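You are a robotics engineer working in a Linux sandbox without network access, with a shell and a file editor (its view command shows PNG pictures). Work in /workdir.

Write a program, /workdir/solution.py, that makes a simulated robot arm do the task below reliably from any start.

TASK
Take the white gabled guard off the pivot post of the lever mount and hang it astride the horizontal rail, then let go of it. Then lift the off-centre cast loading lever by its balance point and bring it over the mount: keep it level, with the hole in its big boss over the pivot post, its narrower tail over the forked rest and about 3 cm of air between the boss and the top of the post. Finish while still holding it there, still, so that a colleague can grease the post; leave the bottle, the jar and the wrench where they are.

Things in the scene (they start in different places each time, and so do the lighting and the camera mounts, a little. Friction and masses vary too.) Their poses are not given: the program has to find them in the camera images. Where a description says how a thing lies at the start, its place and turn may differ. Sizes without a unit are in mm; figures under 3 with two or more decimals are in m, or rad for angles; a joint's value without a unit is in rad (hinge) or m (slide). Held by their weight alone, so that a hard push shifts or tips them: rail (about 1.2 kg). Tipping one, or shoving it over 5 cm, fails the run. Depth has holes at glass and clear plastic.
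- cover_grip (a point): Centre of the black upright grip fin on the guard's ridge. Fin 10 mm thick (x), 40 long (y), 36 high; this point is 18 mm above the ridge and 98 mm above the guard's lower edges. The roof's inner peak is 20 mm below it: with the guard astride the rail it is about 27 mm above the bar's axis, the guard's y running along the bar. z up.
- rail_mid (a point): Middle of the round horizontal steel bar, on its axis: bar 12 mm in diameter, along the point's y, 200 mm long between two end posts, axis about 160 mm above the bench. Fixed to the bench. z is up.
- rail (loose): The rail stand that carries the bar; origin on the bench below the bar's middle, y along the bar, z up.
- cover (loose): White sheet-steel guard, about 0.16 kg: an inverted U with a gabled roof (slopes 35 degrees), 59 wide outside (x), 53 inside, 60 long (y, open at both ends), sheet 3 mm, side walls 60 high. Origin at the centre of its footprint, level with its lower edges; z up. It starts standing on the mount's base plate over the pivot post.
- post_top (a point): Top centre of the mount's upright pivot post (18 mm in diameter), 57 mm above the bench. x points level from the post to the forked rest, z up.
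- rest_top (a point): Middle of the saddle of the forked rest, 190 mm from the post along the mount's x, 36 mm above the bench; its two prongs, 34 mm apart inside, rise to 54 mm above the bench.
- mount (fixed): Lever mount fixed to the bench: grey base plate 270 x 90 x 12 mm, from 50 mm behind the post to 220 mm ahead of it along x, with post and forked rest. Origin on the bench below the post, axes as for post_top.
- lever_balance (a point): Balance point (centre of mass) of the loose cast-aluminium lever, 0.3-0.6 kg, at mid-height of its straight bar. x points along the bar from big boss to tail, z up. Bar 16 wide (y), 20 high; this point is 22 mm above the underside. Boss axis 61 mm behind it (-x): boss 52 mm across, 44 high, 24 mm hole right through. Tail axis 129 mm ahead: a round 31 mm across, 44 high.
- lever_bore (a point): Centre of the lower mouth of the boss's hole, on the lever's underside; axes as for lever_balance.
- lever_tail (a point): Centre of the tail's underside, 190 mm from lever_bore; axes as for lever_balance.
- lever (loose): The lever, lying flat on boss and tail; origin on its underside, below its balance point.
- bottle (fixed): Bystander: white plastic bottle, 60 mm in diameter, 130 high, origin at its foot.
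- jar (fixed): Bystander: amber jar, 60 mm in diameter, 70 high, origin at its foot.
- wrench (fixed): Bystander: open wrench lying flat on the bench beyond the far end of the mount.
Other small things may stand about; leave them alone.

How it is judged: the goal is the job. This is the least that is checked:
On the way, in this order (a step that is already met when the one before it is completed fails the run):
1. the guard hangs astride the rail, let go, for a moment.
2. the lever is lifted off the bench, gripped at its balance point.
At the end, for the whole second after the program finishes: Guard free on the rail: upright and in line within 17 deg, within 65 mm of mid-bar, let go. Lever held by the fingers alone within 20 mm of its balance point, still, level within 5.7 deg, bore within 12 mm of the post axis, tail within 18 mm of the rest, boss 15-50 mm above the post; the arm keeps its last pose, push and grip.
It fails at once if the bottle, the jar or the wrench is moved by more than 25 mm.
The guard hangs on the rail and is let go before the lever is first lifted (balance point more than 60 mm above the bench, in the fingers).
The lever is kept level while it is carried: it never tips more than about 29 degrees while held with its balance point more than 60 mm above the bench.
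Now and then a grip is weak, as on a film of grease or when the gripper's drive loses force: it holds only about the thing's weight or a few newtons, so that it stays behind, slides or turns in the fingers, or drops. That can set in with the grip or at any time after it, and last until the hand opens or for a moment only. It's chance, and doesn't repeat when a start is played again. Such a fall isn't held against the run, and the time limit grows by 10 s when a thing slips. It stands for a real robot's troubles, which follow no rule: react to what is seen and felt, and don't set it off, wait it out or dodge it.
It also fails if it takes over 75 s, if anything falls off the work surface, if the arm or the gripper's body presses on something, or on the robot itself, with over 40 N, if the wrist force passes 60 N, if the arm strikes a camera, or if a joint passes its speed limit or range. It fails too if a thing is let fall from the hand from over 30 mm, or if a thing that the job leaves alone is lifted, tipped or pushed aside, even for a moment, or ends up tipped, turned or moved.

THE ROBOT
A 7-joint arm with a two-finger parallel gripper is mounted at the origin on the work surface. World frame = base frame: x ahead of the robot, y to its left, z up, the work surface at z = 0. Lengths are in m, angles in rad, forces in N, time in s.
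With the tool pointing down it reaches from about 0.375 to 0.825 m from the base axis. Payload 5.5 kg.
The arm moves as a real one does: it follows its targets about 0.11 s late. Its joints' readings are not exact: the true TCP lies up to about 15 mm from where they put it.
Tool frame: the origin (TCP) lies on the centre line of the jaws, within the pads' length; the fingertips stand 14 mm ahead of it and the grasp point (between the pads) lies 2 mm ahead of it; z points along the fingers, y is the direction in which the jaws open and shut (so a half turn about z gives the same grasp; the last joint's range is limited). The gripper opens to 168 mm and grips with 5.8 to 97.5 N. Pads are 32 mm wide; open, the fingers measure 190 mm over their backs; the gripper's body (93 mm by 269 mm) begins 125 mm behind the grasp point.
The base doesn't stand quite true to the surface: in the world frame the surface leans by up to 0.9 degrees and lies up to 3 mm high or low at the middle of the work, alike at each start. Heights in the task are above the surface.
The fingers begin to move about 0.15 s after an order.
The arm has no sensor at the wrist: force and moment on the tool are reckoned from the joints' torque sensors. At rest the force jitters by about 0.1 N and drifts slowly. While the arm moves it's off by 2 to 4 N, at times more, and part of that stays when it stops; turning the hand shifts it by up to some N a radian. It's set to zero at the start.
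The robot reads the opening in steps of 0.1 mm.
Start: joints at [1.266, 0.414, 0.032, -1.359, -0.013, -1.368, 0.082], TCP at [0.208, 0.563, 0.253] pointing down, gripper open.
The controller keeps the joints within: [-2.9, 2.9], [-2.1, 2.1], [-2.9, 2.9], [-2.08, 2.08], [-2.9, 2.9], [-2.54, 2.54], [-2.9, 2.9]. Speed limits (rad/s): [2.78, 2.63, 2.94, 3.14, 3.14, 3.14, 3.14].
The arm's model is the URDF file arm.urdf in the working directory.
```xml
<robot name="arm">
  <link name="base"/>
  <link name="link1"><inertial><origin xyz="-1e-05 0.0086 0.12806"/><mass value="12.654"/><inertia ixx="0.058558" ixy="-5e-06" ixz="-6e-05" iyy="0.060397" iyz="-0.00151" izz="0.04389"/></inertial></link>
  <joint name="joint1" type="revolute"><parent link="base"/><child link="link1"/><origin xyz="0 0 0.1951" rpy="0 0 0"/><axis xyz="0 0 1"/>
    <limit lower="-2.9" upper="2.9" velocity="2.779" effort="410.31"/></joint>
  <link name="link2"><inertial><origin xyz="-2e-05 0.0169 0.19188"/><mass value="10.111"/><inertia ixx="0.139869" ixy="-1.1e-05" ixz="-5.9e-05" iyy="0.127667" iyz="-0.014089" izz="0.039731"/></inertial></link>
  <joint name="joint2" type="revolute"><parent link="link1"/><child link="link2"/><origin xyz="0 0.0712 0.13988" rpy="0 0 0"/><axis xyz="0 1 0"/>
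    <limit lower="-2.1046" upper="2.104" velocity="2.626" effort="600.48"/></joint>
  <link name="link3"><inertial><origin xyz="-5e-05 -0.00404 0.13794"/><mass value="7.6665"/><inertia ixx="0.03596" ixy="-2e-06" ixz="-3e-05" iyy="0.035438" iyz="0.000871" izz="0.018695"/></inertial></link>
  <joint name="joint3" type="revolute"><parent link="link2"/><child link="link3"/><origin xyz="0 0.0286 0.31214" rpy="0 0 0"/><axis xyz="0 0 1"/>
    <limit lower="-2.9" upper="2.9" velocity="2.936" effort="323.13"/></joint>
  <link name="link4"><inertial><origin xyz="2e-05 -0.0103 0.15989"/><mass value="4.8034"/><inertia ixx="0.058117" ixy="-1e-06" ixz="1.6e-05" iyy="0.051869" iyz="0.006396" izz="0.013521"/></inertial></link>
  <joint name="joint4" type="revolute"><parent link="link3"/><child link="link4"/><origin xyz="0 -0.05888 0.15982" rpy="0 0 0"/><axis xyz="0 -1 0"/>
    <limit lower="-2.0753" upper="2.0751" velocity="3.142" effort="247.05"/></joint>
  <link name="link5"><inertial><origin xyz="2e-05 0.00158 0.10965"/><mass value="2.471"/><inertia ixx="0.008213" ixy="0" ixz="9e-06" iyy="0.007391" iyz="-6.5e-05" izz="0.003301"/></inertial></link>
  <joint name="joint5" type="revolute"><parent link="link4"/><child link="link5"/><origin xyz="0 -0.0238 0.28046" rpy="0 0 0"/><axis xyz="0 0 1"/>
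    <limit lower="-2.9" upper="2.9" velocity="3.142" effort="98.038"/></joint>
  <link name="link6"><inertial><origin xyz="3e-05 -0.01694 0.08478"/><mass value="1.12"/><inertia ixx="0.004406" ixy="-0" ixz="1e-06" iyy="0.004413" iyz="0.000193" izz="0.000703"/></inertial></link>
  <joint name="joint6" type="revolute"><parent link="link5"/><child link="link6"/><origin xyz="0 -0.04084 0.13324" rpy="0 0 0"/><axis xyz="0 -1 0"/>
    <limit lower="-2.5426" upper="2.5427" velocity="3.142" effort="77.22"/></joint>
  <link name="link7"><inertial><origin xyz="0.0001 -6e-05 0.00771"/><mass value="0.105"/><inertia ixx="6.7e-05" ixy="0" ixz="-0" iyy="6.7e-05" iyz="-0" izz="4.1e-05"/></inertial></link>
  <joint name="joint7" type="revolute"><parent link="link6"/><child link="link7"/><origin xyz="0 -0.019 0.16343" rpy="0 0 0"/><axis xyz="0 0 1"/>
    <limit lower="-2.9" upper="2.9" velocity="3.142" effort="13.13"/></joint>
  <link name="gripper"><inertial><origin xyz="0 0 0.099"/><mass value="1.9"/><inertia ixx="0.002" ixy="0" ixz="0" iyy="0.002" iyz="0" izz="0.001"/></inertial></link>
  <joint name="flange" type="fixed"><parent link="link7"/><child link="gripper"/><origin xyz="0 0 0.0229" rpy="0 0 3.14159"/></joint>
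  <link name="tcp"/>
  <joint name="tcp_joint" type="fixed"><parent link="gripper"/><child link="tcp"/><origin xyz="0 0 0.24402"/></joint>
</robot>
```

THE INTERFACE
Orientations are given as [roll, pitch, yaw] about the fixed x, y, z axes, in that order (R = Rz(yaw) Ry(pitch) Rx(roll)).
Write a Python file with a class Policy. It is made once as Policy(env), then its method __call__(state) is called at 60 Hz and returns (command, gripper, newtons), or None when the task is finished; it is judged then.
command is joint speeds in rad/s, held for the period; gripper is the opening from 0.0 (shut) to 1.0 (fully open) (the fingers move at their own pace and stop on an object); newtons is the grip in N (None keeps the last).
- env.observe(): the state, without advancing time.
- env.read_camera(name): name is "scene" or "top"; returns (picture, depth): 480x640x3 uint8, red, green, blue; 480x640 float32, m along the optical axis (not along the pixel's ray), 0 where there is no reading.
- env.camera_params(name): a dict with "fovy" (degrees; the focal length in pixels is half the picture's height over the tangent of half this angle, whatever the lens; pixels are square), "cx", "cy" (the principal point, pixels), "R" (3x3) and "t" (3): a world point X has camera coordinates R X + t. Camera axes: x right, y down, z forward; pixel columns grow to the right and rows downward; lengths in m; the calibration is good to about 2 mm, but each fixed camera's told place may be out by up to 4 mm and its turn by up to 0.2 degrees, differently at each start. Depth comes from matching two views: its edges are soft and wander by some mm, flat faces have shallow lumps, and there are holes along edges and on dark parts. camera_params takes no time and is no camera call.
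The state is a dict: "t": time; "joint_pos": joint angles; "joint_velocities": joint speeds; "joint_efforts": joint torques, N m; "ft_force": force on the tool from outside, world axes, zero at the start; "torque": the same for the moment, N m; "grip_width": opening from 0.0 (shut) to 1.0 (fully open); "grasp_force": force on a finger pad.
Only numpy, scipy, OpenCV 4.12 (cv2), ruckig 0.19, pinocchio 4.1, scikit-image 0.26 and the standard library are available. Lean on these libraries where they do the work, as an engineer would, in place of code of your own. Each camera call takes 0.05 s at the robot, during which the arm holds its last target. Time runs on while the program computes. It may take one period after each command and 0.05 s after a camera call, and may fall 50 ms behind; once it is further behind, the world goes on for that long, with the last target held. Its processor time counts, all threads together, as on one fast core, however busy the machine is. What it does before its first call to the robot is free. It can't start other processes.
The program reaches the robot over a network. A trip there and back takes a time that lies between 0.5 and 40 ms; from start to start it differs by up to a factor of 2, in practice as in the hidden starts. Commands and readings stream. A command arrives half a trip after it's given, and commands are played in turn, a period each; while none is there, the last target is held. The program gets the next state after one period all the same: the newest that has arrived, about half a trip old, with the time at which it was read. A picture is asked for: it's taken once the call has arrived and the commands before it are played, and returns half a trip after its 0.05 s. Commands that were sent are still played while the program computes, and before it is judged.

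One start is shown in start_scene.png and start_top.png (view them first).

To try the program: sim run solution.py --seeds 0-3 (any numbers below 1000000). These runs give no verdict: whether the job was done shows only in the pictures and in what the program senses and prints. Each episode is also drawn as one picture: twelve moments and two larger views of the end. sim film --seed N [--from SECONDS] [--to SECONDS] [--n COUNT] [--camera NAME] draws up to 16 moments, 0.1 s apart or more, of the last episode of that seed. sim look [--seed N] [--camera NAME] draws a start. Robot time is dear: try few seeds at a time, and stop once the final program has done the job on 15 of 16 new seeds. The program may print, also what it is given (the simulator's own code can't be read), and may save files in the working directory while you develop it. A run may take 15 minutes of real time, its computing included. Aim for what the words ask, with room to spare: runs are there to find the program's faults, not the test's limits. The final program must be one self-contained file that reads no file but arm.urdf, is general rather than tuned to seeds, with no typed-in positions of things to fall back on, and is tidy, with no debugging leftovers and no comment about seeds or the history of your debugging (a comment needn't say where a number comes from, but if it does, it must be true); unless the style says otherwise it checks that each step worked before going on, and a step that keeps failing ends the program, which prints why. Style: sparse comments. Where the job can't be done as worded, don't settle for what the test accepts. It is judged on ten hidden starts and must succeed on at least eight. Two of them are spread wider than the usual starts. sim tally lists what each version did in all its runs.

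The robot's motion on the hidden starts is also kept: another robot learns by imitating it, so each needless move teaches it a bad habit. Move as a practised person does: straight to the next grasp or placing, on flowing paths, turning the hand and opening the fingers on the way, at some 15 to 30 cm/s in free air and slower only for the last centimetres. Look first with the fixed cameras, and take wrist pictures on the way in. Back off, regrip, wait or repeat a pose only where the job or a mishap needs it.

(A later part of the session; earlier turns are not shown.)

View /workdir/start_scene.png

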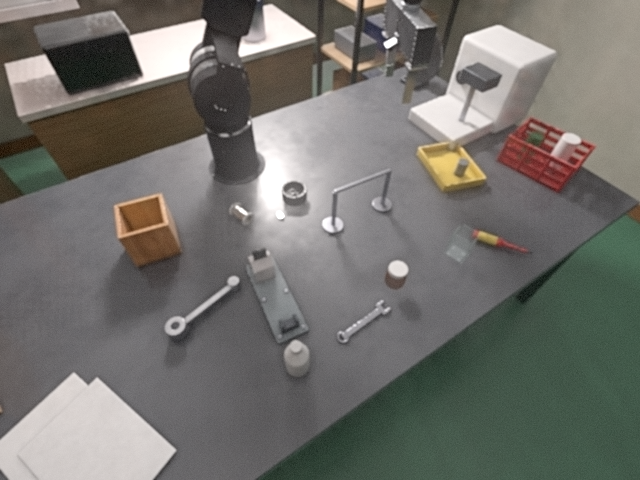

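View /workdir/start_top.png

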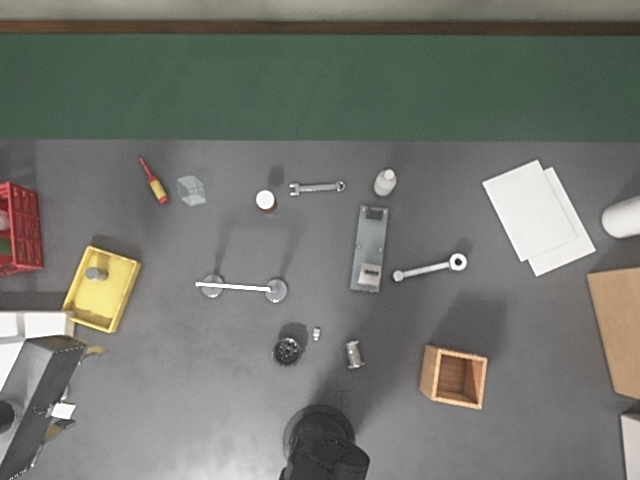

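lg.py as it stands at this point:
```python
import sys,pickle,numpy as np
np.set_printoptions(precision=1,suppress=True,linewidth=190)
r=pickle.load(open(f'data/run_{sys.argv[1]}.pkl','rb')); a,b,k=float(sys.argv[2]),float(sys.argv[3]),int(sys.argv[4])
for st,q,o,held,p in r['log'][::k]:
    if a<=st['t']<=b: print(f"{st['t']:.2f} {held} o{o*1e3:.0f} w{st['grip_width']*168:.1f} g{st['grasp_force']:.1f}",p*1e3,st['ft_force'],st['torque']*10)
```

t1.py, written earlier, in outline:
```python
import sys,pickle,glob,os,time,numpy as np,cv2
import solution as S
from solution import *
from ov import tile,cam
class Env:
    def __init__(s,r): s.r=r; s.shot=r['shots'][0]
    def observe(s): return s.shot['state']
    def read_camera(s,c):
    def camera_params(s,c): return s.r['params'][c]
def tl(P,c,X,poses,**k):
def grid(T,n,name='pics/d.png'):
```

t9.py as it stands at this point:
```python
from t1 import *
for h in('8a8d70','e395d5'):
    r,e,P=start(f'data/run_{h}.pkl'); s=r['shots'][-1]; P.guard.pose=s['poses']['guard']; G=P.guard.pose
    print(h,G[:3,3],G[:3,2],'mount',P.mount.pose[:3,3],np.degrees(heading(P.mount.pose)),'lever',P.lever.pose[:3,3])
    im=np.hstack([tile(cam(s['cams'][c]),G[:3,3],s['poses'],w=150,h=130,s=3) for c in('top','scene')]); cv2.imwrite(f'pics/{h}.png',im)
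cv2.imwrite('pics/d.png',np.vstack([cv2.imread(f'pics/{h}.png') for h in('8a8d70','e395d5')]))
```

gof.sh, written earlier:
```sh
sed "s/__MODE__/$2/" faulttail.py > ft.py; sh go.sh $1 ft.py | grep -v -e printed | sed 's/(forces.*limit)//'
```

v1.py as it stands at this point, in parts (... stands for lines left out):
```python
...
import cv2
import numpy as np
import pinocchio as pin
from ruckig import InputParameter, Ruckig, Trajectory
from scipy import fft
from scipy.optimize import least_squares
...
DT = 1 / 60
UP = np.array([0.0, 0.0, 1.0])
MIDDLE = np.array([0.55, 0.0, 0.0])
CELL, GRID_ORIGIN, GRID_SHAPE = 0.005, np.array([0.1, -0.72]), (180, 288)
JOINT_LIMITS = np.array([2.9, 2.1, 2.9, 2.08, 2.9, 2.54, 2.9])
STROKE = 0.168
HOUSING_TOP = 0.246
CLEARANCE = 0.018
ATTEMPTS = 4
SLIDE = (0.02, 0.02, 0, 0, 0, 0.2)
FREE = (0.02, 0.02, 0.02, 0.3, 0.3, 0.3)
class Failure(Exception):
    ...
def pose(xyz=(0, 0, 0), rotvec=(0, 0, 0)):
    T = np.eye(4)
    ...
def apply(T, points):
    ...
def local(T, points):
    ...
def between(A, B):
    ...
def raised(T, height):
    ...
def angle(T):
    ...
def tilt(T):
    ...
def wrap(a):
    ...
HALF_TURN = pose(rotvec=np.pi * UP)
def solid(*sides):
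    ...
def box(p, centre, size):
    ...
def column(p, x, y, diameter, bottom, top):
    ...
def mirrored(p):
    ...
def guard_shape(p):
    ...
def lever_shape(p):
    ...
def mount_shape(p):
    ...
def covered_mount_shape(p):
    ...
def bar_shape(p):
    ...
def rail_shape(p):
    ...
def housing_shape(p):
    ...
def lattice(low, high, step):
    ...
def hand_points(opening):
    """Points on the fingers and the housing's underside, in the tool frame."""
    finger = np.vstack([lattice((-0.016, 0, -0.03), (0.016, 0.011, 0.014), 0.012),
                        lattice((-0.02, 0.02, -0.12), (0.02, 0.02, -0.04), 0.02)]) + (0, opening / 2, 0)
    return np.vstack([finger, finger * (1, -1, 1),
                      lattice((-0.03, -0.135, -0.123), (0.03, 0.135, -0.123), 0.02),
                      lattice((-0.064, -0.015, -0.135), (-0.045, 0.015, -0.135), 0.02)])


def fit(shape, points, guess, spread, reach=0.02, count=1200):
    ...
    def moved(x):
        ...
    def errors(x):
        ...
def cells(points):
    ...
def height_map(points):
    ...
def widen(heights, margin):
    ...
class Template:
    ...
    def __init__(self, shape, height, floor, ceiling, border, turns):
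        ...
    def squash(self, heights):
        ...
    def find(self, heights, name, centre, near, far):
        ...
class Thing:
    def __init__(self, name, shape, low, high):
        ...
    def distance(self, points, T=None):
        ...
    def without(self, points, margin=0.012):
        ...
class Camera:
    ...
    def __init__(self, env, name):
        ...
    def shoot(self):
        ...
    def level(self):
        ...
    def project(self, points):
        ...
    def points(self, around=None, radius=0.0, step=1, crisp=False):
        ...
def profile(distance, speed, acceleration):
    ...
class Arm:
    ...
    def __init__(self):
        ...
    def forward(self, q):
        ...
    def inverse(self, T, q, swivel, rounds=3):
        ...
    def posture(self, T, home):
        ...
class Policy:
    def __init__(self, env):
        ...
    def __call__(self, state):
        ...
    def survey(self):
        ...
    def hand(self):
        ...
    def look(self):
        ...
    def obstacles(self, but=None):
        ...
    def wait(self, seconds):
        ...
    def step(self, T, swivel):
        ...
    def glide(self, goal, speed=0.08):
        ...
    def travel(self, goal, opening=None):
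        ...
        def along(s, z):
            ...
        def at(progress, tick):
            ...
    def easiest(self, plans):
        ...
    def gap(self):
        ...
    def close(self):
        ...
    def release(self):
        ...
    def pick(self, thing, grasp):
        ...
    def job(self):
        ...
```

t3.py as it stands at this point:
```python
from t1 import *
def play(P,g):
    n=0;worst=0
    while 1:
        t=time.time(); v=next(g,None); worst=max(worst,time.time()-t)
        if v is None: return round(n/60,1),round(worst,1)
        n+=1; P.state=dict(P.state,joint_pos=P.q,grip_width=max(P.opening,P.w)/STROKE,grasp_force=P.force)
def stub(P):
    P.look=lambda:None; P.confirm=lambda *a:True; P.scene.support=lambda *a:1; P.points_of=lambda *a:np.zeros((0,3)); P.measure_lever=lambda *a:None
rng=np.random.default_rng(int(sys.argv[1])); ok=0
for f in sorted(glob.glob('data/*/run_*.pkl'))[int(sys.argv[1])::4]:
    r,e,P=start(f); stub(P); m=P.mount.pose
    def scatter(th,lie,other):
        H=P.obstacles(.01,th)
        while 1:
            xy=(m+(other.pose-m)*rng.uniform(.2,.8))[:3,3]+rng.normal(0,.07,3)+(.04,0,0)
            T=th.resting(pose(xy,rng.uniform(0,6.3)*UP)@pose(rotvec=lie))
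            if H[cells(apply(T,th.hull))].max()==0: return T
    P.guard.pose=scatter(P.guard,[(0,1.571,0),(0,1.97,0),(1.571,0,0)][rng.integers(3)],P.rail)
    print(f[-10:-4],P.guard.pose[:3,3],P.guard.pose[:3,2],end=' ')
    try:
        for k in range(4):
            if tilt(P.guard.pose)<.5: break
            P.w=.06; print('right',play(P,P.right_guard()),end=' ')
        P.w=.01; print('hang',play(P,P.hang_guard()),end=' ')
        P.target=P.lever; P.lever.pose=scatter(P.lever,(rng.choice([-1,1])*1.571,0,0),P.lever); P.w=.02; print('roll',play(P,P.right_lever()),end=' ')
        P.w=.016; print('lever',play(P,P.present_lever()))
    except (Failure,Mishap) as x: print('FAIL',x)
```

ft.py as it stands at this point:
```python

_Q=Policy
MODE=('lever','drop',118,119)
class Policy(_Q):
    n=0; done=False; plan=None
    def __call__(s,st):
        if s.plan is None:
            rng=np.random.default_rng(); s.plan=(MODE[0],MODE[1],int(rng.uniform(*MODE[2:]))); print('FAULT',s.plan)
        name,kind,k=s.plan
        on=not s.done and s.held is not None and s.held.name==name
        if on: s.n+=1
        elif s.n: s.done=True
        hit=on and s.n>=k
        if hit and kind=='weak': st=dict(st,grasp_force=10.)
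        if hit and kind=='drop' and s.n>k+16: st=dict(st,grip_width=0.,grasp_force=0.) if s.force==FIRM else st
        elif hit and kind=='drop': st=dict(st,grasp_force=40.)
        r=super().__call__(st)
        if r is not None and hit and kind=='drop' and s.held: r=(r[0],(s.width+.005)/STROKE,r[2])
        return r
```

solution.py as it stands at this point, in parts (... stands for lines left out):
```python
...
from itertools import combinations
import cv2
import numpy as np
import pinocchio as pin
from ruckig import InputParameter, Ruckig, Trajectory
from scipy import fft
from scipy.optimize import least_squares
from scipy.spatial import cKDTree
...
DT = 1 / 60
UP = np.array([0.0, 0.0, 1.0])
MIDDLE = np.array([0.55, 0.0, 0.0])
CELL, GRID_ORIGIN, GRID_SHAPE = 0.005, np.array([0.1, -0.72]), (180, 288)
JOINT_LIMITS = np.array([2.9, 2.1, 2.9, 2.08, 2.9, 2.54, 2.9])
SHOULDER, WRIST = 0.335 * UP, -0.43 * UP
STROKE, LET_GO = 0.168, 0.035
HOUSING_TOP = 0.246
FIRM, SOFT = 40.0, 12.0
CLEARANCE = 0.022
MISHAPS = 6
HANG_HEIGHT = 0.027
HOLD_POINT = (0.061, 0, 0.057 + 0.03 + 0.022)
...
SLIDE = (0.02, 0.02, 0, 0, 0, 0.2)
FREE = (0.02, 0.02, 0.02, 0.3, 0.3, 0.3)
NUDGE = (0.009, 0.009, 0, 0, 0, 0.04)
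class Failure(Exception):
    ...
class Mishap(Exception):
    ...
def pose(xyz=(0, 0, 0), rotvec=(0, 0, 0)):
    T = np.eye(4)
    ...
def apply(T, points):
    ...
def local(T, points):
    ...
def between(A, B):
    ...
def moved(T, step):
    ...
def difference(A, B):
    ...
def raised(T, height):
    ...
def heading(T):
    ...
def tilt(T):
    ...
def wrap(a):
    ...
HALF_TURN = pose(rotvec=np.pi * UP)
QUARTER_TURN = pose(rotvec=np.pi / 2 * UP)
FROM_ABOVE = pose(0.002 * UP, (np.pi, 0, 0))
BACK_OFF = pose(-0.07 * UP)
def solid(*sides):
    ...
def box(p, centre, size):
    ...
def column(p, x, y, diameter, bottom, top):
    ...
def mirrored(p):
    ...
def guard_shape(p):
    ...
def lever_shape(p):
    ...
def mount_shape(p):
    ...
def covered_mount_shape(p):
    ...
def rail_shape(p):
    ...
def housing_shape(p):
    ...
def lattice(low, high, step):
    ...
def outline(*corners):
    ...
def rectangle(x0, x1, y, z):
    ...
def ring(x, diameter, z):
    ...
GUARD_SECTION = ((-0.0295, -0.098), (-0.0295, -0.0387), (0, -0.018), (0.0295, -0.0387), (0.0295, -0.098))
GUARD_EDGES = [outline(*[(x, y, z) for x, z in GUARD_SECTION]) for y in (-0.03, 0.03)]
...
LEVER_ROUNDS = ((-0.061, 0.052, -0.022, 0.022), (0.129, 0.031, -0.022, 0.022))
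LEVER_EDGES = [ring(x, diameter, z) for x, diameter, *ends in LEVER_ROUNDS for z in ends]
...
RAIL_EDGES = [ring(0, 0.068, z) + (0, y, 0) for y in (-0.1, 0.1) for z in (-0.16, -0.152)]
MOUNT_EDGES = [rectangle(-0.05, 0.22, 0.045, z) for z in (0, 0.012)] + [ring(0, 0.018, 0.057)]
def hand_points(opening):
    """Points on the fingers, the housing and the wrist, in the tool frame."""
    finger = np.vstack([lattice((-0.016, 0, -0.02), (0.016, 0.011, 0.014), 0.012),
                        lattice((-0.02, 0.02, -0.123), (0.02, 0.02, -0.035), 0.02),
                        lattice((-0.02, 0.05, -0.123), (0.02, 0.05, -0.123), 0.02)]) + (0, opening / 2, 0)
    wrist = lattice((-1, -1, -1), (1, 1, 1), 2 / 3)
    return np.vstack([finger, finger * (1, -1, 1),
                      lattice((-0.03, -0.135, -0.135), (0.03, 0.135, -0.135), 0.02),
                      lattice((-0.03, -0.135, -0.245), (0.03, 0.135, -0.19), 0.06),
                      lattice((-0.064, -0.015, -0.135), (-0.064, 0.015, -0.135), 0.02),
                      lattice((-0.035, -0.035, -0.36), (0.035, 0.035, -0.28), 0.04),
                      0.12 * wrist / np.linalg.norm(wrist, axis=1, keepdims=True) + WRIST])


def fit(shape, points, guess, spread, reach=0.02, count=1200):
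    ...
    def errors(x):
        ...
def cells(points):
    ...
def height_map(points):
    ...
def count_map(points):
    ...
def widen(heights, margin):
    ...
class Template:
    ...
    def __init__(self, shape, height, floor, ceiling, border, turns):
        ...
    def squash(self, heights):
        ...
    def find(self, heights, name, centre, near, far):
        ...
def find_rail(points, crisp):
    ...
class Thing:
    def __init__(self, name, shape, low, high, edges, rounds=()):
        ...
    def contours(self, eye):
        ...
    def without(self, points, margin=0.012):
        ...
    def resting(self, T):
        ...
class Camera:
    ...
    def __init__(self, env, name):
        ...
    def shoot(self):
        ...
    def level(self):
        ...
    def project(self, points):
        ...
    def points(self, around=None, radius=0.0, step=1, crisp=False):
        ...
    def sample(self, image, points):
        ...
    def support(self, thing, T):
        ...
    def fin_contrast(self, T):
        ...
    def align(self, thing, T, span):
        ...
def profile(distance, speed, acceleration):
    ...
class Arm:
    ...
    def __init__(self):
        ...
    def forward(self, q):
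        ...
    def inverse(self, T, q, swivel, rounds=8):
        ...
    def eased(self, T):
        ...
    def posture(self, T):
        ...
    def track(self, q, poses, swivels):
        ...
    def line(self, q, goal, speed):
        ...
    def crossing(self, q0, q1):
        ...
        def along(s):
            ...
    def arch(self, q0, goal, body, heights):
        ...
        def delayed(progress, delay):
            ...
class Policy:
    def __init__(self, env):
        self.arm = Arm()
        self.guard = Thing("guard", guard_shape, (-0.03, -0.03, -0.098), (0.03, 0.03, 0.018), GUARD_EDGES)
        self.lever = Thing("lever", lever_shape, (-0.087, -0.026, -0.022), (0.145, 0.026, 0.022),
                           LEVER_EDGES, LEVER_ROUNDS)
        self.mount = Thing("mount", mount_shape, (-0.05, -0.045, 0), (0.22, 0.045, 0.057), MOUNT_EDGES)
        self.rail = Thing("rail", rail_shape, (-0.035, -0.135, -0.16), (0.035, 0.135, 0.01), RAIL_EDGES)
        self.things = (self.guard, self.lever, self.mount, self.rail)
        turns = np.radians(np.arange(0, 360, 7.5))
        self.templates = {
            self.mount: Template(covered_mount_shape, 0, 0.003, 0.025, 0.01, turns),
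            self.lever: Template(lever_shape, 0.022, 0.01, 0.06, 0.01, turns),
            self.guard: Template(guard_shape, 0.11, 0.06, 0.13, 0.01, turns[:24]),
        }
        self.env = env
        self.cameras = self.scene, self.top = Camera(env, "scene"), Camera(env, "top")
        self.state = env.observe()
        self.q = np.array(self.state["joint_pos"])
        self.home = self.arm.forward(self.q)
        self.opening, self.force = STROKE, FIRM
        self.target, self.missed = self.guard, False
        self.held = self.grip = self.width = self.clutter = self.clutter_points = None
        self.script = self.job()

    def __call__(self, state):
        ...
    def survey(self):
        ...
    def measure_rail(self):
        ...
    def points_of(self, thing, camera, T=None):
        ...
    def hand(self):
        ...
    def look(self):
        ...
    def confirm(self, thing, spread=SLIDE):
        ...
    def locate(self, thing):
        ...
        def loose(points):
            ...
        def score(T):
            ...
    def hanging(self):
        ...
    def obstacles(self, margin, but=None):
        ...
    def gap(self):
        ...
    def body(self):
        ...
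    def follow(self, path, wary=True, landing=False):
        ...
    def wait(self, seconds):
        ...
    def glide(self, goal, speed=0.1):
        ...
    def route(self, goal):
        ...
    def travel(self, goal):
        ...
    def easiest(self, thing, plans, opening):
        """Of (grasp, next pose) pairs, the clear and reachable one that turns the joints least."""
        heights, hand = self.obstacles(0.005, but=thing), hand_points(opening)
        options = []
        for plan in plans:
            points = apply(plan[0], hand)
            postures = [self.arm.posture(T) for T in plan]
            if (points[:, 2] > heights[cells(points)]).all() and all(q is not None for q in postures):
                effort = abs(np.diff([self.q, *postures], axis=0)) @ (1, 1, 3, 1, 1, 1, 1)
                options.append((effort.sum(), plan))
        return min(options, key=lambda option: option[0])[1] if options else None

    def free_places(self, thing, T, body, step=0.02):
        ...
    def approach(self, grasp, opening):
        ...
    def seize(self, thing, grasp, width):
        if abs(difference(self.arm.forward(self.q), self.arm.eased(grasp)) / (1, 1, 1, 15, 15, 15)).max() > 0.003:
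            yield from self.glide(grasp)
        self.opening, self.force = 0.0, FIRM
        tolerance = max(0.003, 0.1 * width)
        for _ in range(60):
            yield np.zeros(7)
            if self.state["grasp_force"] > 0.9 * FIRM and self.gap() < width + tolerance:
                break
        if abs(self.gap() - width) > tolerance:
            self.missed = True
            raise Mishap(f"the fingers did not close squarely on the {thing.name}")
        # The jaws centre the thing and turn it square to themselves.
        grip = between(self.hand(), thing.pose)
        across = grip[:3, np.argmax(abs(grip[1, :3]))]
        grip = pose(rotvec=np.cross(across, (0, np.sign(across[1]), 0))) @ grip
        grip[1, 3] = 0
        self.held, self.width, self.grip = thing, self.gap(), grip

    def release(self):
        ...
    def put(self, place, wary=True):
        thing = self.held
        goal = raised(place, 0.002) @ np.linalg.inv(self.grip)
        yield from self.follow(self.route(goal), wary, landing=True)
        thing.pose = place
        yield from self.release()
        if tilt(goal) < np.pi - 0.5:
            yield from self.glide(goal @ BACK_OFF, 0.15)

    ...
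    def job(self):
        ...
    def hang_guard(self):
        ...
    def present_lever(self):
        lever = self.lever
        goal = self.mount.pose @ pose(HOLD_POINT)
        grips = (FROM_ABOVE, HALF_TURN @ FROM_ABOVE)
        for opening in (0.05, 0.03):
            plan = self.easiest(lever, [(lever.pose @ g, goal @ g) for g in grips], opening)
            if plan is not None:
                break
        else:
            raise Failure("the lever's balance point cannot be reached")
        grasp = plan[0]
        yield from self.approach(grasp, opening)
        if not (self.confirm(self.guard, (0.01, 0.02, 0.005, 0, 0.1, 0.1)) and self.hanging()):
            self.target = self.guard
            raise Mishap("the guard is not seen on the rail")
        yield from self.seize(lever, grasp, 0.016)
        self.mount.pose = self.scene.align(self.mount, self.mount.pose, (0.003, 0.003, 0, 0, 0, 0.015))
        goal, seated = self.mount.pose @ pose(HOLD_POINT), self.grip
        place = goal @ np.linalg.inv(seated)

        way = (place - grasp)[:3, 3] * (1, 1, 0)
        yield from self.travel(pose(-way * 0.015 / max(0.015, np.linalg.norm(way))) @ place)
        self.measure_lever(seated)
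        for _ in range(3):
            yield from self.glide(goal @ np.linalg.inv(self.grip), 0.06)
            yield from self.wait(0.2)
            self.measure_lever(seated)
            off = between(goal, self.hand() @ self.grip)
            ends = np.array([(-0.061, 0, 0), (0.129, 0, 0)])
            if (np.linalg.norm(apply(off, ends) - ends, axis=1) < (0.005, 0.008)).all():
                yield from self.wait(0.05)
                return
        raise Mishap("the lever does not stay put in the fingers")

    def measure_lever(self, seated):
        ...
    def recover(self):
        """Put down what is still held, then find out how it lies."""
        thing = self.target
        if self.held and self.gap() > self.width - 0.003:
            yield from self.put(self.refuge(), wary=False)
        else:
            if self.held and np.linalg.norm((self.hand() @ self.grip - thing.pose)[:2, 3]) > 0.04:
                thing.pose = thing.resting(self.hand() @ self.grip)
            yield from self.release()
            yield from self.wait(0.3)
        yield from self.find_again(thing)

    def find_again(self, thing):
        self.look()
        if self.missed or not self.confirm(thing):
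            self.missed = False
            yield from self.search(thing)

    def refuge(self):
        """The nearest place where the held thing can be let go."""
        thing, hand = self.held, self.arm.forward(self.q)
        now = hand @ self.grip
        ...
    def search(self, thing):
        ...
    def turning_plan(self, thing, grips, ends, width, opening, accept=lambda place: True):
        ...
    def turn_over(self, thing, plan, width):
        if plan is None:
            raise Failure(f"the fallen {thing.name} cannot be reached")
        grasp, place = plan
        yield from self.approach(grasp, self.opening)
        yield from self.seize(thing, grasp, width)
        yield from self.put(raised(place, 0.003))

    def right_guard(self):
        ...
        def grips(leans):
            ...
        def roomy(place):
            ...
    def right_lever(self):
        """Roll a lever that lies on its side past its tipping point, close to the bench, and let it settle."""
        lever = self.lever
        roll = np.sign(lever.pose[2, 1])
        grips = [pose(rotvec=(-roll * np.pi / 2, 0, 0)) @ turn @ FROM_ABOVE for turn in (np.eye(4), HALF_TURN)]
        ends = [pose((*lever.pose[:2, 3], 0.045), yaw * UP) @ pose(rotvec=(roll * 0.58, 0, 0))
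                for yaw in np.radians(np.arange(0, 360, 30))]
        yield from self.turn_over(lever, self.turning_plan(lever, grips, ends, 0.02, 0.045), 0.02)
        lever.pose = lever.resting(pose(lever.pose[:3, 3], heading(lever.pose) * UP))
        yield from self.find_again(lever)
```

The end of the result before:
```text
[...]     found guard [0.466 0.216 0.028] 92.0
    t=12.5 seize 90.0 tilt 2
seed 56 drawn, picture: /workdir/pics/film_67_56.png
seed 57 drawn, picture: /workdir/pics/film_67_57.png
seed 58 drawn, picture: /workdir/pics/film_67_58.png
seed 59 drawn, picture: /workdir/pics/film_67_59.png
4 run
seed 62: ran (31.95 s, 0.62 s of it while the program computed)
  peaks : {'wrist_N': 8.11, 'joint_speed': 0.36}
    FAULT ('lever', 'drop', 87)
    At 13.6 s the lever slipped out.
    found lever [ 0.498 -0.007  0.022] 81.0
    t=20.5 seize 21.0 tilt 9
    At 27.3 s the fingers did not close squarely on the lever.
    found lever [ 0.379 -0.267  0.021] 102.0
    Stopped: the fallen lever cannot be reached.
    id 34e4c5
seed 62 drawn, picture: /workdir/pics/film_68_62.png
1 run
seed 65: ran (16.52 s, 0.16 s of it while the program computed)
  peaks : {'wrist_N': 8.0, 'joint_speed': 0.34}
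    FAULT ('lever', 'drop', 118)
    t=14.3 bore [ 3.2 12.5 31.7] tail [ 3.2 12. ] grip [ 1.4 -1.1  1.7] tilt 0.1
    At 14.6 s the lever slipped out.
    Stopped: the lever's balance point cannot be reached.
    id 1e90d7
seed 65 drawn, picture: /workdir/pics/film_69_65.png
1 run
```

```bash
cd /workdir; sim film --seed 62 --from 20.5 --to 26 --n 16; python3 lg.py 34e4c5 22 25 8; cat > t9.py <<'E'
from t1 import *
T=[]
for h in sys.argv[1:]:
    h,*ks=h.split(':'); r=pickle.load(open(f'data/run_{h}.pkl','rb')); print([(i,s['tag'],round(s['t'],1)) for i,s in enumerate(r['shots'])])
    for k in ks:
        s=r['shots'][int(k)]; T.append(tile(cam(s['cams']['scene']),s['poses']['lever'][:3,3],s['poses'],w=150,h=120,s=4))
grid(T,3)
E
python3 t9.py 34e4c5:6:7:8:9 1e90d7:-1
```

View /workdir/pics/film_67_59.png

View /workdir/pics/d.png

```text
picture: /workdir/pics/part_2_62.png
22.10 lever o0 w21.4 g12.0 [ 382.1 -247.2   66.2] [ 3.4  1.3 -5.4] [ 22.8 -15.5  -0.1]
22.23 lever o0 w21.4 g12.0 [ 380.9 -256.6   56.1] [ 2.4  1.4 -6.8] [ 24.8 -16.    0.2]
22.37 lever o0 w21.4 g12.0 [ 380.7 -258.9   51.1] [ 2.2  1.3 -6.5] [ 26.8 -16.3  -0.1]
22.50 None o56 w21.4 g12.0 [ 380.7 -258.9   50.9] [ 3.8  1.4 -6.9] [ 27.  -17.4  -0.2]
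22.63 None o56 w23.9 g2.2 [ 380.7 -258.9   50.9] [ 3.2  2.4 -4.9] [ 26.3 -16.3  -0. ]
22.77 None o56 w48.5 g0.1 [ 380.8 -258.6   51.1] [ 3.6  3.6 -3.6] [ 20.7 -12.8  -0.3]
22.90 None o56 w55.9 g0.0 [ 383.6 -253.8   54.7] [ 3.6  2.7 -2.7] [ 18.  -11.9  -0.4]
23.03 None o56 w56.4 g0.0 [ 390.7 -241.5   64. ] [ 2.4 -0.2 -2.3] [ 16.2 -11.2   0.2]
23.17 None o56 w56.4 g0.0 [ 399.1 -227.1   74.9] [ 3.7  0.7 -1.7] [ 16.4 -11.8   0.5]
23.30 None o56 w56.4 g0.0 [ 406.5 -214.3   84.6] [ 2.2  2.9 -0.5] [ 17.2 -10.2  -0.4]
23.43 None o56 w56.4 g0.0 [ 409.7 -208.7   88.9] [ 4.4  3.  -1. ] [ 17.1 -11.8   0.1]
23.62 None o50 w56.4 g0.0 [ 409.2 -212.2   86.6] [ 3.4  1.6 -2. ] [ 16.8 -11.6   0. ]
23.75 None o50 w56.4 g0.0 [ 407.  -213.    90.2] [ 3.9  1.6 -1.8] [ 17.  -11.9   0.3]
23.88 None o50 w50.6 g0.0 [ 398.2 -216.    96.5] [ 5.3  2.5 -2.8] [ 17.9 -13.3   0.5]
24.02 None o50 w50.1 g0.0 [ 383.2 -219.9   97.3] [ 3.4  2.9 -0.4] [ 15.8 -11.4  -0.4]
24.15 None o50 w50.0 g0.0 [ 367.  -222.3   97.4] [ 4.3  4.  -1.1] [ 15.6 -13.   -0.9]
24.28 None o50 w50.0 g0.0 [ 355.2 -222.6   97.4] [ 3.6  4.1 -0.1] [ 13.3 -12.3  -1.5]
24.42 None o50 w50.0 g0.0 [ 348.9 -222.4   97.3] [ 3.7  1.9 -0.1] [  9.6 -12.1  -1.1]
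24.55 None o50 w50.0 g0.0 [ 347.5 -223.2   97.4] [ 4.4  3.9 -1. ] [  8.7 -12.   -2. ]
24.68 None o50 w50.0 g0.0 [ 350.5 -226.3   97.4] [3.5 3.5 1.8] [ 7.3 -9.5 -1.9]
24.82 None o50 w50.0 g0.0 [ 356.8 -233.1   97.4] [4.2 4.2 1.3] [ 6.1 -8.6 -2.1]
24.95 None o50 w50.0 g0.0 [ 364.6 -243.8   96.6] [1.6 4.2 0.9] [ 4.8 -5.2 -1. ]
[(0, 'survey', 0.0), (1, 'look', 2.7), (2, 'look', 5.9), (3, 'look', 10.7), (4, 'look', 14.2), (5, 'locate', 16.4), (6, 'look', 19.4), (7, 'look', 23.6), (8, 'look', 25.5), (9, 'look', 27.9), (10, 'locate', 30.4)]
[(0, 'survey', 0.0), (1, 'look', 3.4), (2, 'look', 6.5), (3, 'look', 11.1), (4, 'look', 14.3), (5, 'lever', 14.3), (6, 'look', 15.2)]
```

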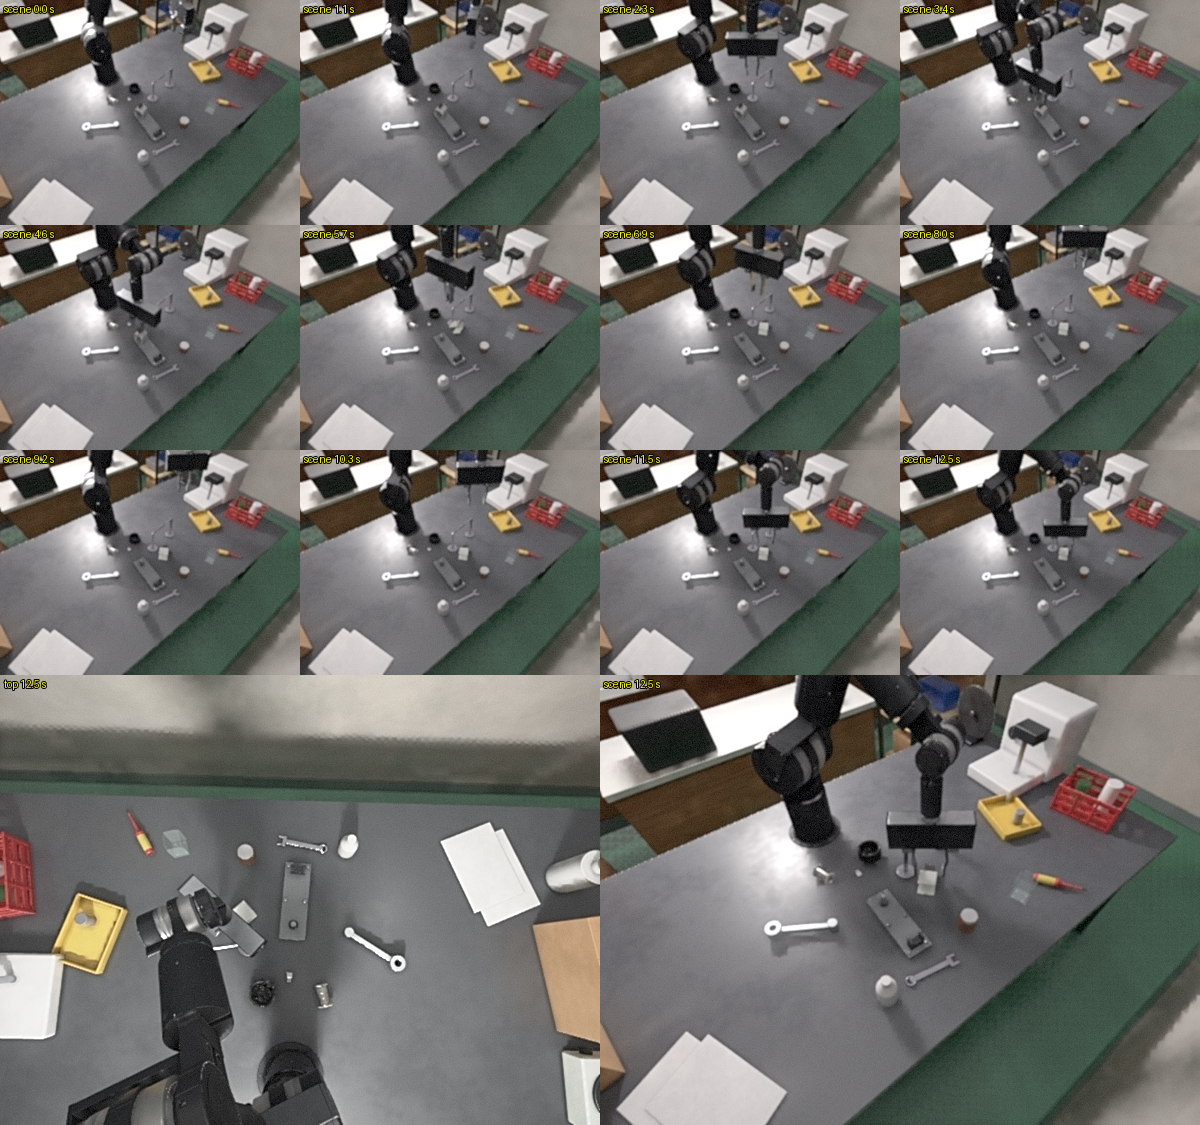

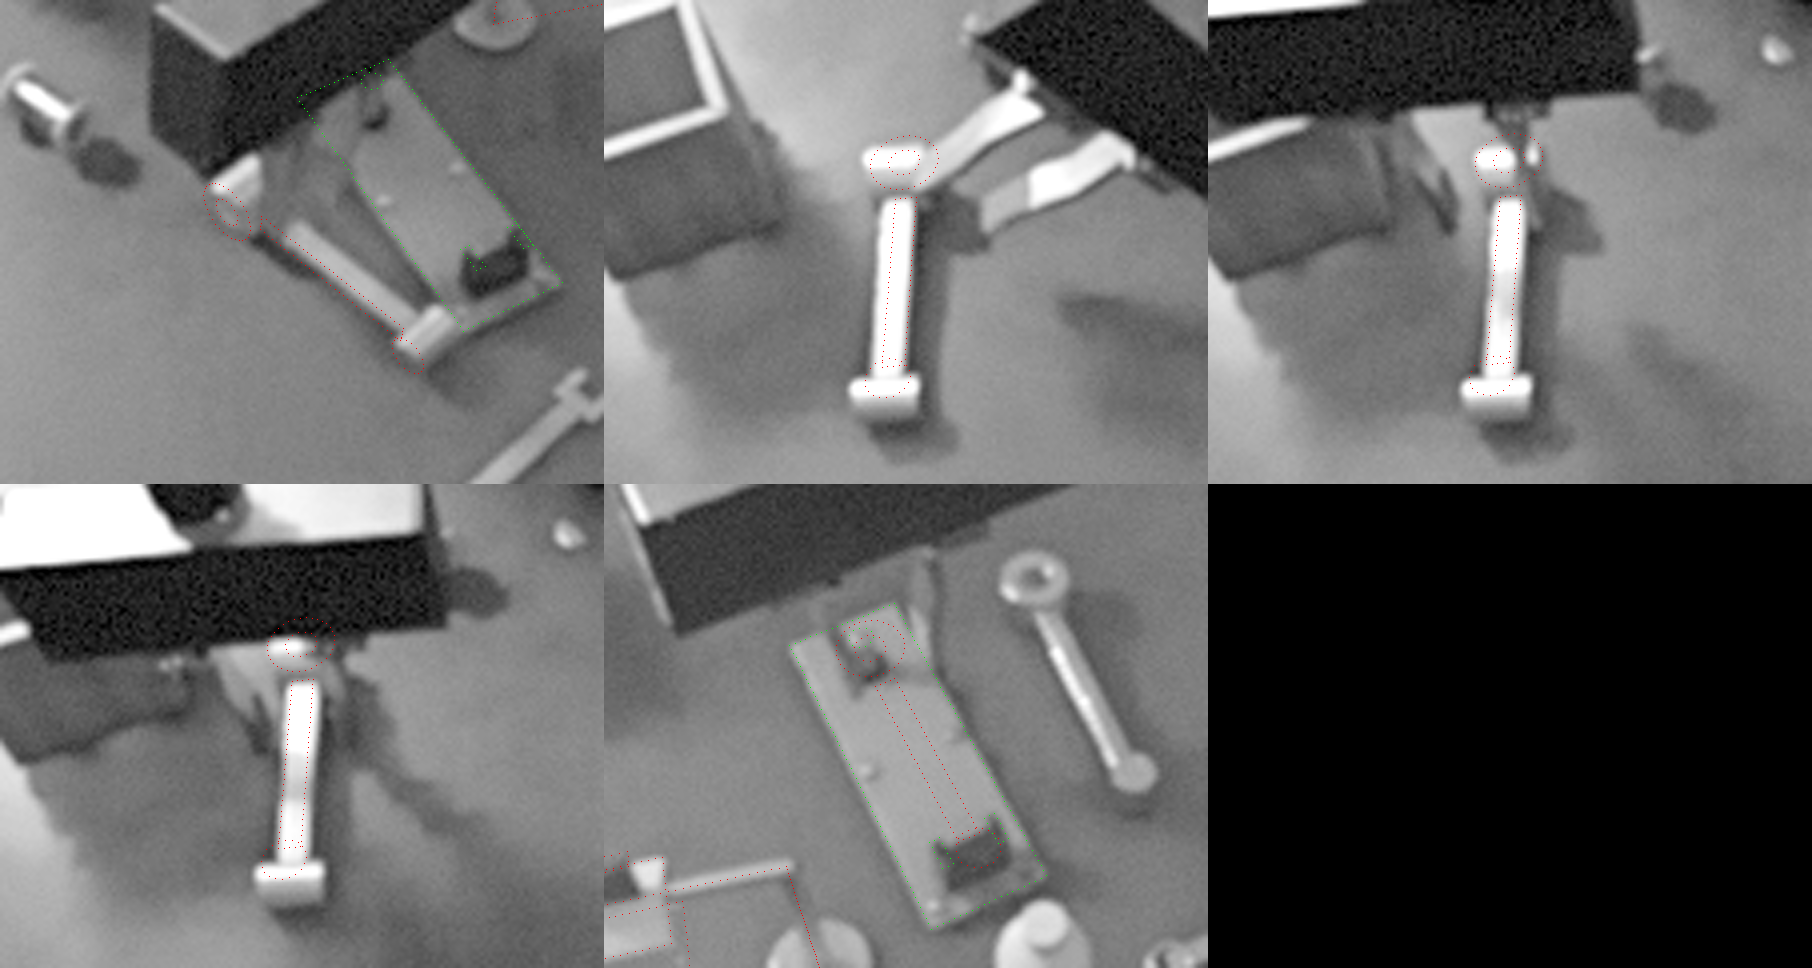

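```bash
cd /workdir; python3 - <<'E'
s=open('solution.py').read()
def rep(a,b):
    global s
    assert s.count(a)==1,a
    s=s.replace(a,b)
rep('''                        lattice((-0.02, 0.02, -0.123), (0.02, 0.02, -0.035), 0.02),
                        lattice((-0.02, 0.05, -0.123), (0.02, 0.05, -0.123), 0.02)]) + (0, opening / 2, 0)
''','''                        lattice((-0.02, 0.02, -0.11), (0.02, 0.02, -0.035), 0.02)]) + (0, opening / 2, 0)
''')
rep('''lattice((-0.03, -0.135, -0.135), (0.03, 0.135, -0.135), 0.02),''','''lattice((-0.03, -0.135, -0.123), (0.03, 0.135, -0.123), 0.02),''')
rep('''lattice((-0.064, -0.015, -0.135), (-0.064, 0.015, -0.135), 0.02),''','''lattice((-0.064, -0.015, -0.123), (-0.047, 0.015, -0.123), 0.02),''')
rep('''        heights, hand = self.obstacles(0.005, but=thing), hand_points(opening)
''','''        heights, hand = self.obstacles(0.005, but=thing), hand_points(opening)
        hand = np.vstack([hand, hand[hand[:, 2] < -0.12] * (1.3, 1.07, 0.95)])
''')
rep('''                thing.pose = thing.resting(self.hand() @ self.grip)
''','''                thing.pose, self.missed = self.hand() @ self.grip, True
''')
rep("0.045), yaw * UP) @ pose(rotvec=(roll * 0.58, 0, 0))","0.038), yaw * UP) @ pose(rotvec=(roll * 0.62, 0, 0))")
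rep('''        roll = np.sign(lever.pose[2, 1])
''','''        roll = np.sign(lever.pose[2, 1])
        lever.pose = lever.pose @ pose(rotvec=(roll * np.arctan2(lever.pose[2, 2], abs(lever.pose[2, 1])), 0, 0))
''')
rep('''            yield from self.glide(goal @ BACK_OFF, 0.15)''','''            yield from self.wait(0.2)
            yield from self.glide(goal @ BACK_OFF, 0.15)''')
rep('''    def find_again(self, thing):
        self.look()
        if self.missed or not self.confirm(thing):
''','''    def find_again(self, thing):
        if not self.missed:
            self.look()
        if self.missed or not self.confirm(thing):
''')
s=s.replace("self.missed","self.astray")
open('solution.py','w').write(s)
E
for i in 0 1 2 3; do OMP_NUM_THREADS=1 python3 t3.py $i > o$i.txt 2>&1 & done; wait; cat o?.txt | grep -e FAIL -e Error
cat > t11.py <<'E'
from t1 import *
exec(open('t3.py').read().split('rng=')[0])
for f in sorted(glob.glob('data/*/run_*.pkl')):
    r,e,P=start(f); stub(P)
    try: P.w=.01; a=play(P,P.hang_guard()); P.w=.016; b=play(P,P.present_lever())
    except Exception as x: print(f,x)
    h=hand_points(.05); h=h[h[:,2]<-.12]; p=apply(P.lever.pose@FROM_ABOVE,h); print(round(1e3*(p[:,2]-P.obstacles(.02,P.lever)[cells(p)]).min()),end=' ')
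E
python3 t11.py;  sh gof.sh 62 "('lever','drop',87,88)";  sh gof.sh 65 "('lever','drop',118,119)"; sh gof.sh 59 "('guard','drop',53,54)"
```

```text
5bc69b [ 0.58 -0.18  0.01] [-0.51  0.77 -0.39] FAIL the fallen guard cannot be reached
369f64 [0.53 0.3  0.03] [ 0.11 -0.99 -0.  ] FAIL the fallen guard cannot be reached
8f327d [ 0.47 -0.28  0.01] [-0.71  0.59 -0.39] FAIL the fallen guard cannot be reached
d90341 [0.68 0.16 0.01] [-0.19 -0.9  -0.39] FAIL the fallen guard cannot be reached
99859a [ 0.46 -0.31  0.03] [-0.15  0.99 -0.  ] FAIL the fallen guard cannot be reached
945200 [ 0.6  -0.21  0.01] [ 0.2   0.9  -0.39] FAIL the fallen guard cannot be reached
147 61 147 68 147 136 136 147 147 147 147 147 147 147 147 147 147 147 147 147 147 147 147 147 147 147 147 147 147 147 147 147 147 147 147 90 136 136 147 147 147 147 147 147 seed 62: ran (46.06 s, 0.88 s of it while the program computed)
  peaks : {'wrist_N': 9.11, 'joint_speed': 0.36}
    FAULT ('lever', 'drop', 87)
    At 13.6 s the lever slipped out.
    found lever [ 0.494 -0.005  0.02 ] 83.0
    t=20.6 seize 19.9 tilt 3
    At 27.6 s the fingers did not close squarely on the lever.
    found lever [ 0.419 -0.262  0.021] 79.0
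    t=34.4 seize 19.9 tilt 3
    At 41.4 s the fingers did not close squarely on the lever.
    found lever [0.46  0.026 0.021] 80.0
    Stopped: the fallen lever cannot be reached.
    id 34e4c5
seed 62 drawn, picture: /workdir/pics/film_70_62.png
1 run
seed 65: ran (24.27 s, 0.33 s of it while the program computed)
  peaks : {'wrist_N': 8.13, 'joint_speed': 0.34}
    FAULT ('lever', 'drop', 118)
    t=14.3 bore [ 0.9 12.5 30.9] tail [ 0.9 11.9] grip [-1.4 -0.6  1.6] tilt 0.1
    At 14.7 s the lever slipped out.
    found lever [0.55  0.045 0.022] 0.0
    t=22.2 bore [ 4.5 13.7 32.3] tail [ 4.5 13. ] grip [-0.5 -0.8  1.4] tilt 0.4
    t=22.9 bore [ 0.2 -1.4 31.8] tail [ 0.2 -1.8] grip [-0.5 -0.6  0.8] tilt 0.0
    id 1e90d7
seed 65 drawn, picture: /workdir/pics/film_71_65.png
1 run
seed 59: ran (41.72 s, 1.11 s of it while the program computed)
  peaks : {'wrist_N': 22.13, 'joint_speed': 0.45}
    FAULT ('guard', 'drop', 53)
    At 5.6 s the guard slipped out.
    found guard [0.489 0.233 0.022] 108.0
    t=12.8 seize 59.6 tilt 40
    t=20.5 seize 60.1 tilt 64
    t=39.7 bore [ -5.4 -10.6  30.8] tail [-5.4 -9.2] grip [ 0.5 -0.6  1.6] tilt 0.3
    t=40.4 bore [ 1.1 -0.1 29.9] tail [ 1.1 -0.4] grip [ 1.9 -1.3  1.7] tilt 0.0
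    id 3be33f
seed 59 drawn, picture: /workdir/pics/film_72_59.png
1 run
```

```bash
cd /workdir; python3 lg.py 34e4c5 22.2 24.1 4; sim film --seed 62 --from 22.6 --to 23.7 --n 12
```

```text
22.22 lever o0 w20.0 g12.0 [ 415.6 -241.3   70.8] [ 2.2  0.4 -6.7] [ 20.1 -15.4  -0. ]
22.28 lever o0 w20.0 g12.0 [ 417.4 -248.6   64.9] [ 3.2  2.  -5.5] [ 21.8 -15.8  -0.3]
22.35 lever o0 w20.0 g12.0 [ 418.9 -253.8   58.1] [ 2.7  1.4 -5. ] [ 22.4 -15.4   0.2]
22.42 lever o0 w20.0 g12.0 [ 420.  -257.    51.6] [ 4.7  1.9 -6.4] [ 24.4 -17.6   0.7]
22.48 lever o0 w20.0 g12.0 [ 420.5 -258.5   46.8] [ 4.   0.7 -7.5] [ 24.8 -17.7   0.9]
22.55 lever o0 w20.0 g12.0 [ 420.6 -258.9   44.5] [ 3.3  2.2 -7.7] [ 26.7 -17.4   0.2]
22.62 lever o0 w20.0 g12.0 [ 420.6 -258.9   43.9] [ 3.   2.2 -7. ] [ 26.9 -16.8  -0.5]
22.68 None o55 w20.0 g12.0 [ 420.6 -258.9   43.9] [ 2.3  2.7 -7.2] [ 27.5 -16.6  -0.7]
22.75 None o55 w20.0 g12.0 [ 420.6 -258.9   43.9] [ 3.   2.6 -4.9] [ 25.6 -15.9   0.1]
22.82 None o55 w20.0 g12.0 [ 420.6 -258.9   43.9] [ 2.6  2.  -5.6] [ 25.7 -15.8  -0.1]
22.88 None o55 w27.4 g2.2 [ 420.6 -258.9   43.9] [ 2.9  1.9 -5.8] [ 25.5 -16.2  -0. ]
22.95 None o55 w40.3 g0.1 [ 420.6 -258.9   43.9] [ 2.8  1.9 -1.7] [ 16.9 -10.9  -0.5]
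23.02 None o55 w51.1 g0.0 [ 420.6 -258.9   43.9] [ 2.6  1.7 -2.3] [ 16.9 -11.   -0.6]
23.08 None o55 w54.0 g0.0 [ 420.6 -258.9   43.9] [ 3.8  1.9 -1.7] [ 16.6 -11.5   0.2]
23.15 None o55 w54.7 g0.0 [ 420.6 -258.9   43.9] [ 3.8  1.6 -1.5] [ 16.3 -11.3   0.2]
23.22 None o55 w55.0 g0.0 [ 421.1 -258.1   44.5] [ 3.5  1.6 -1.8] [ 16.4 -11.2   0. ]
23.28 None o55 w55.0 g0.0 [ 422.4 -255.9   46.4] [ 2.4  1.7 -1.5] [ 16.5 -10.4  -0.3]
23.35 None o55 w55.0 g0.0 [ 424.9 -251.5   50. ] [ 2.6  1.2 -0.6] [ 16.  -10.4   0.2]
23.42 None o55 w55.0 g0.0 [ 428.4 -245.5   54.9] [ 2.8  1.4 -1.7] [ 16.7 -10.8   0.1]
23.48 None o55 w55.0 g0.0 [ 432.4 -238.5   60.7] [ 4.   0.7 -2.5] [ 16.4 -12.    0.1]
23.55 None o55 w55.0 g0.0 [ 436.5 -231.5   66.5] [ 3.5  0.9 -2.6] [ 16.5 -11.7   0.1]
23.62 None o55 w55.0 g0.0 [ 440.5 -224.5   72.3] [ 2.4  1.9 -2. ] [ 16.8 -10.7  -0.2]
23.68 None o55 w55.0 g0.0 [ 444.2 -218.2   77.5] [ 3.8  1.8 -2.4] [ 16.6 -11.6   0.2]
23.75 None o55 w55.0 g0.0 [ 447.  -213.4   81.4] [3.8 3.2 0.2] [ 16.8 -10.8  -0.2]
23.82 None o55 w55.0 g0.0 [ 448.5 -210.7   83.7] [ 3.7  1.9 -0.2] [ 15.9 -10.9   0.3]
23.88 None o55 w55.0 g0.0 [ 449.1 -209.7   84.5] [ 4.9  2.3 -0.6] [ 16.2 -11.7   0.4]
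23.95 None o55 w55.0 g0.0 [ 449.1 -209.6   84.6] [ 3.5  3.8 -1.9] [ 17.5 -11.2  -0.3]
24.07 None o50 w55.0 g0.0 [ 448.2 -212.3   82.3] [ 2.8  2.1 -2.8] [ 17.  -11.1  -0.3]
picture: /workdir/pics/part_3_62.png
```

```bash
cd /workdir; cp solution.py v2.py; python3 - <<'E'
s=open('solution.py').read()
def rep(a,b):
    global s
    assert s.count(a)==1,a
    s=s.replace(a,b)
rep('''        grips = [pose(rotvec=(-roll * np.pi / 2, 0, 0)) @ turn @ FROM_ABOVE for turn in (np.eye(4), HALF_TURN)]
        ends = [pose((*lever.pose[:2, 3], 0.038), yaw * UP) @ pose(rotvec=(roll * 0.62, 0, 0))
''','''        by_the_tips = pose(rotvec=(-roll * np.pi / 2, 0, 0)) @ pose(0.008 * UP)
        grips = [by_the_tips @ turn @ FROM_ABOVE for turn in (np.eye(4), HALF_TURN)]
        ends = [lever.resting(pose(lever.pose[:3, 3], yaw * UP) @ pose(rotvec=(roll * 0.63, 0, 0)))
''')
rep("self.put(raised(place, 0.003))","self.put(raised(place, 0.003 if thing is self.guard else -0.003))")
open('solution.py','w').write(s)
E
sh gof.sh 62 "('lever','drop',87,88)"; python3 lg.py 34e4c5 22.2 24.1 4
```

```text
seed 62: ran (46.03 s, 1.07 s of it while the program computed)
  peaks : {'wrist_N': 28.58, 'joint_speed': 0.38}
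    FAULT ('lever', 'drop', 87)
    At 4.1 s the grip on the guard is weak.
    At 15.5 s the lever slipped out.
    found lever [ 0.492 -0.     0.021] 89.0
    t=22.6 seize 19.9 tilt 3
    At 25.2 s the hand met something.
    At 26.8 s the hand met something.
    found lever [ 0.433 -0.298  0.015] 45.0
    t=33.7 seize 19.9 tilt 7
    found lever [ 0.456 -0.013  0.022] 0.0
    t=43.9 bore [ -1.1 -15.9  30.8] tail [ -1.1 -15.6] grip [ 0.2 -1.8  1.6] tilt 0.3
    t=44.6 bore [ 0.6  0.7 30.6] tail [0.6 0.4] grip [ 0.7 -0.1  1.5] tilt 0.0
    id 34e4c5
seed 62 drawn, picture: /workdir/pics/film_73_62.png
1 run
22.24 None o45 w45.0 g0.0 [492.4   0.   30.9] [ 1.2  2.2 -0.6] [ 2.  -1.7 -1. ]
22.31 None o0 w45.0 g0.0 [492.4   0.   30.9] [1.  2.3 0.8] [ 2.3 -1.3 -1. ]
22.38 None o0 w45.0 g0.0 [492.4   0.   30.9] [1.  2.3 1.5] [ 2.4 -1.3 -0.9]
22.44 None o0 w42.5 g0.0 [492.4   0.   30.9] [1.2 2.2 1.5] [ 2.4 -1.4 -1. ]
22.51 None o0 w31.5 g0.0 [492.4   0.   30.9] [1.3 2.1 1.4] [ 2.4 -1.4 -1. ]
22.57 lever o0 w19.9 g40.2 [492.4   0.   30.9] [1.  3.2 2. ] [ 3.8 -0.4 -1.5]
22.64 lever o0 w19.9 g40.0 [492.4   0.   31.4] [1.3 2.8 1.9] [ 3.6 -1.1 -1.6]
22.71 lever o0 w19.9 g40.0 [492.4   0.   33.9] [ 0.9  2.7 -2. ] [ 3.2 -1.  -1.3]
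22.77 lever o0 w19.9 g40.0 [492.   -0.4  39.8] [ 1.   2.6 -4.4] [ 2.7 -1.4 -1.2]
22.84 lever o0 w19.9 g40.0 [490.4  -2.1  48.6] [ 2.7  3.3 -7. ] [ 3.1 -4.1 -1.5]
22.91 lever o0 w19.9 g40.0 [486.9  -5.7  58.6] [ 2.1  4.1 -7.9] [ 3.4 -2.5 -2. ]
22.98 lever o0 w19.9 g40.0 [481.6 -11.5  68.3] [ 2.9  2.8 -4.7] [ 3.7 -4.1 -1.3]
23.04 lever o0 w19.9 g40.0 [474.5 -19.4  76.1] [ 3.2  3.6 -4. ] [ 4.5 -5.1 -1.6]
23.11 lever o0 w19.9 g40.0 [465.7 -29.7  80.5] [ 3.8  3.9 -2.1] [ 5.6 -5.6 -1.9]
23.18 lever o0 w19.9 g40.0 [455.9 -41.9  82. ] [ 3.8  3.9 -2. ] [ 5.7 -6.2 -1.8]
23.24 lever o0 w19.9 g40.0 [445.8 -55.2  82.2] [ 3.4  4.4 -3.1] [ 6.7 -6.9 -1.9]
23.31 lever o0 w19.9 g40.0 [436.2 -68.9  82.2] [ 3.5  4.7 -2.8] [ 7.8 -7.5 -2.2]
23.38 lever o0 w19.9 g40.0 [427.3 -82.7  82.2] [ 1.4  2.8 -4.4] [ 7.7 -6.7 -1.4]
23.44 lever o0 w19.9 g40.0 [419.  -96.6  82.2] [ 1.6  3.8 -5.5] [ 9.4 -8.  -1.8]
23.51 lever o0 w19.9 g40.0 [ 411.4 -110.6   82.2] [ 4.1  3.2 -3.9] [ 10.6 -10.7  -1.9]
23.57 lever o0 w19.9 g40.0 [ 404.6 -124.6   82.2] [ 2.9  2.8 -3.8] [ 11.7 -10.8  -1.4]
23.64 lever o0 w19.9 g40.0 [ 398.6 -138.6   82.2] [ 2.3  3.  -4.4] [ 12.9 -11.1  -1.5]
23.71 lever o0 w19.9 g40.0 [ 393.4 -152.4   82.2] [ 3.1  3.8 -5.7] [ 14.4 -12.8  -2. ]
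23.77 lever o0 w19.9 g40.0 [ 389.1 -166.1   82.2] [ 1.8  2.4 -5.8] [ 14.9 -12.7  -1.2]
23.84 lever o0 w19.9 g40.0 [ 385.6 -179.6   82.2] [ 4.1  4.1 -5. ] [ 17.4 -14.6  -2. ]
23.91 lever o0 w19.9 g40.0 [ 383.1 -192.8   82.2] [ 2.5  3.6 -5.3] [ 18.3 -14.1  -1.7]
23.98 lever o0 w19.9 g40.0 [ 381.4 -205.7   82.2] [ 3.1  2.6 -7. ] [ 18.9 -15.6  -1.2]
24.04 lever o0 w19.9 g40.0 [ 380.6 -218.    82.1] [ 2.8  2.8 -5.5] [ 20.3 -15.1  -1.2]
```

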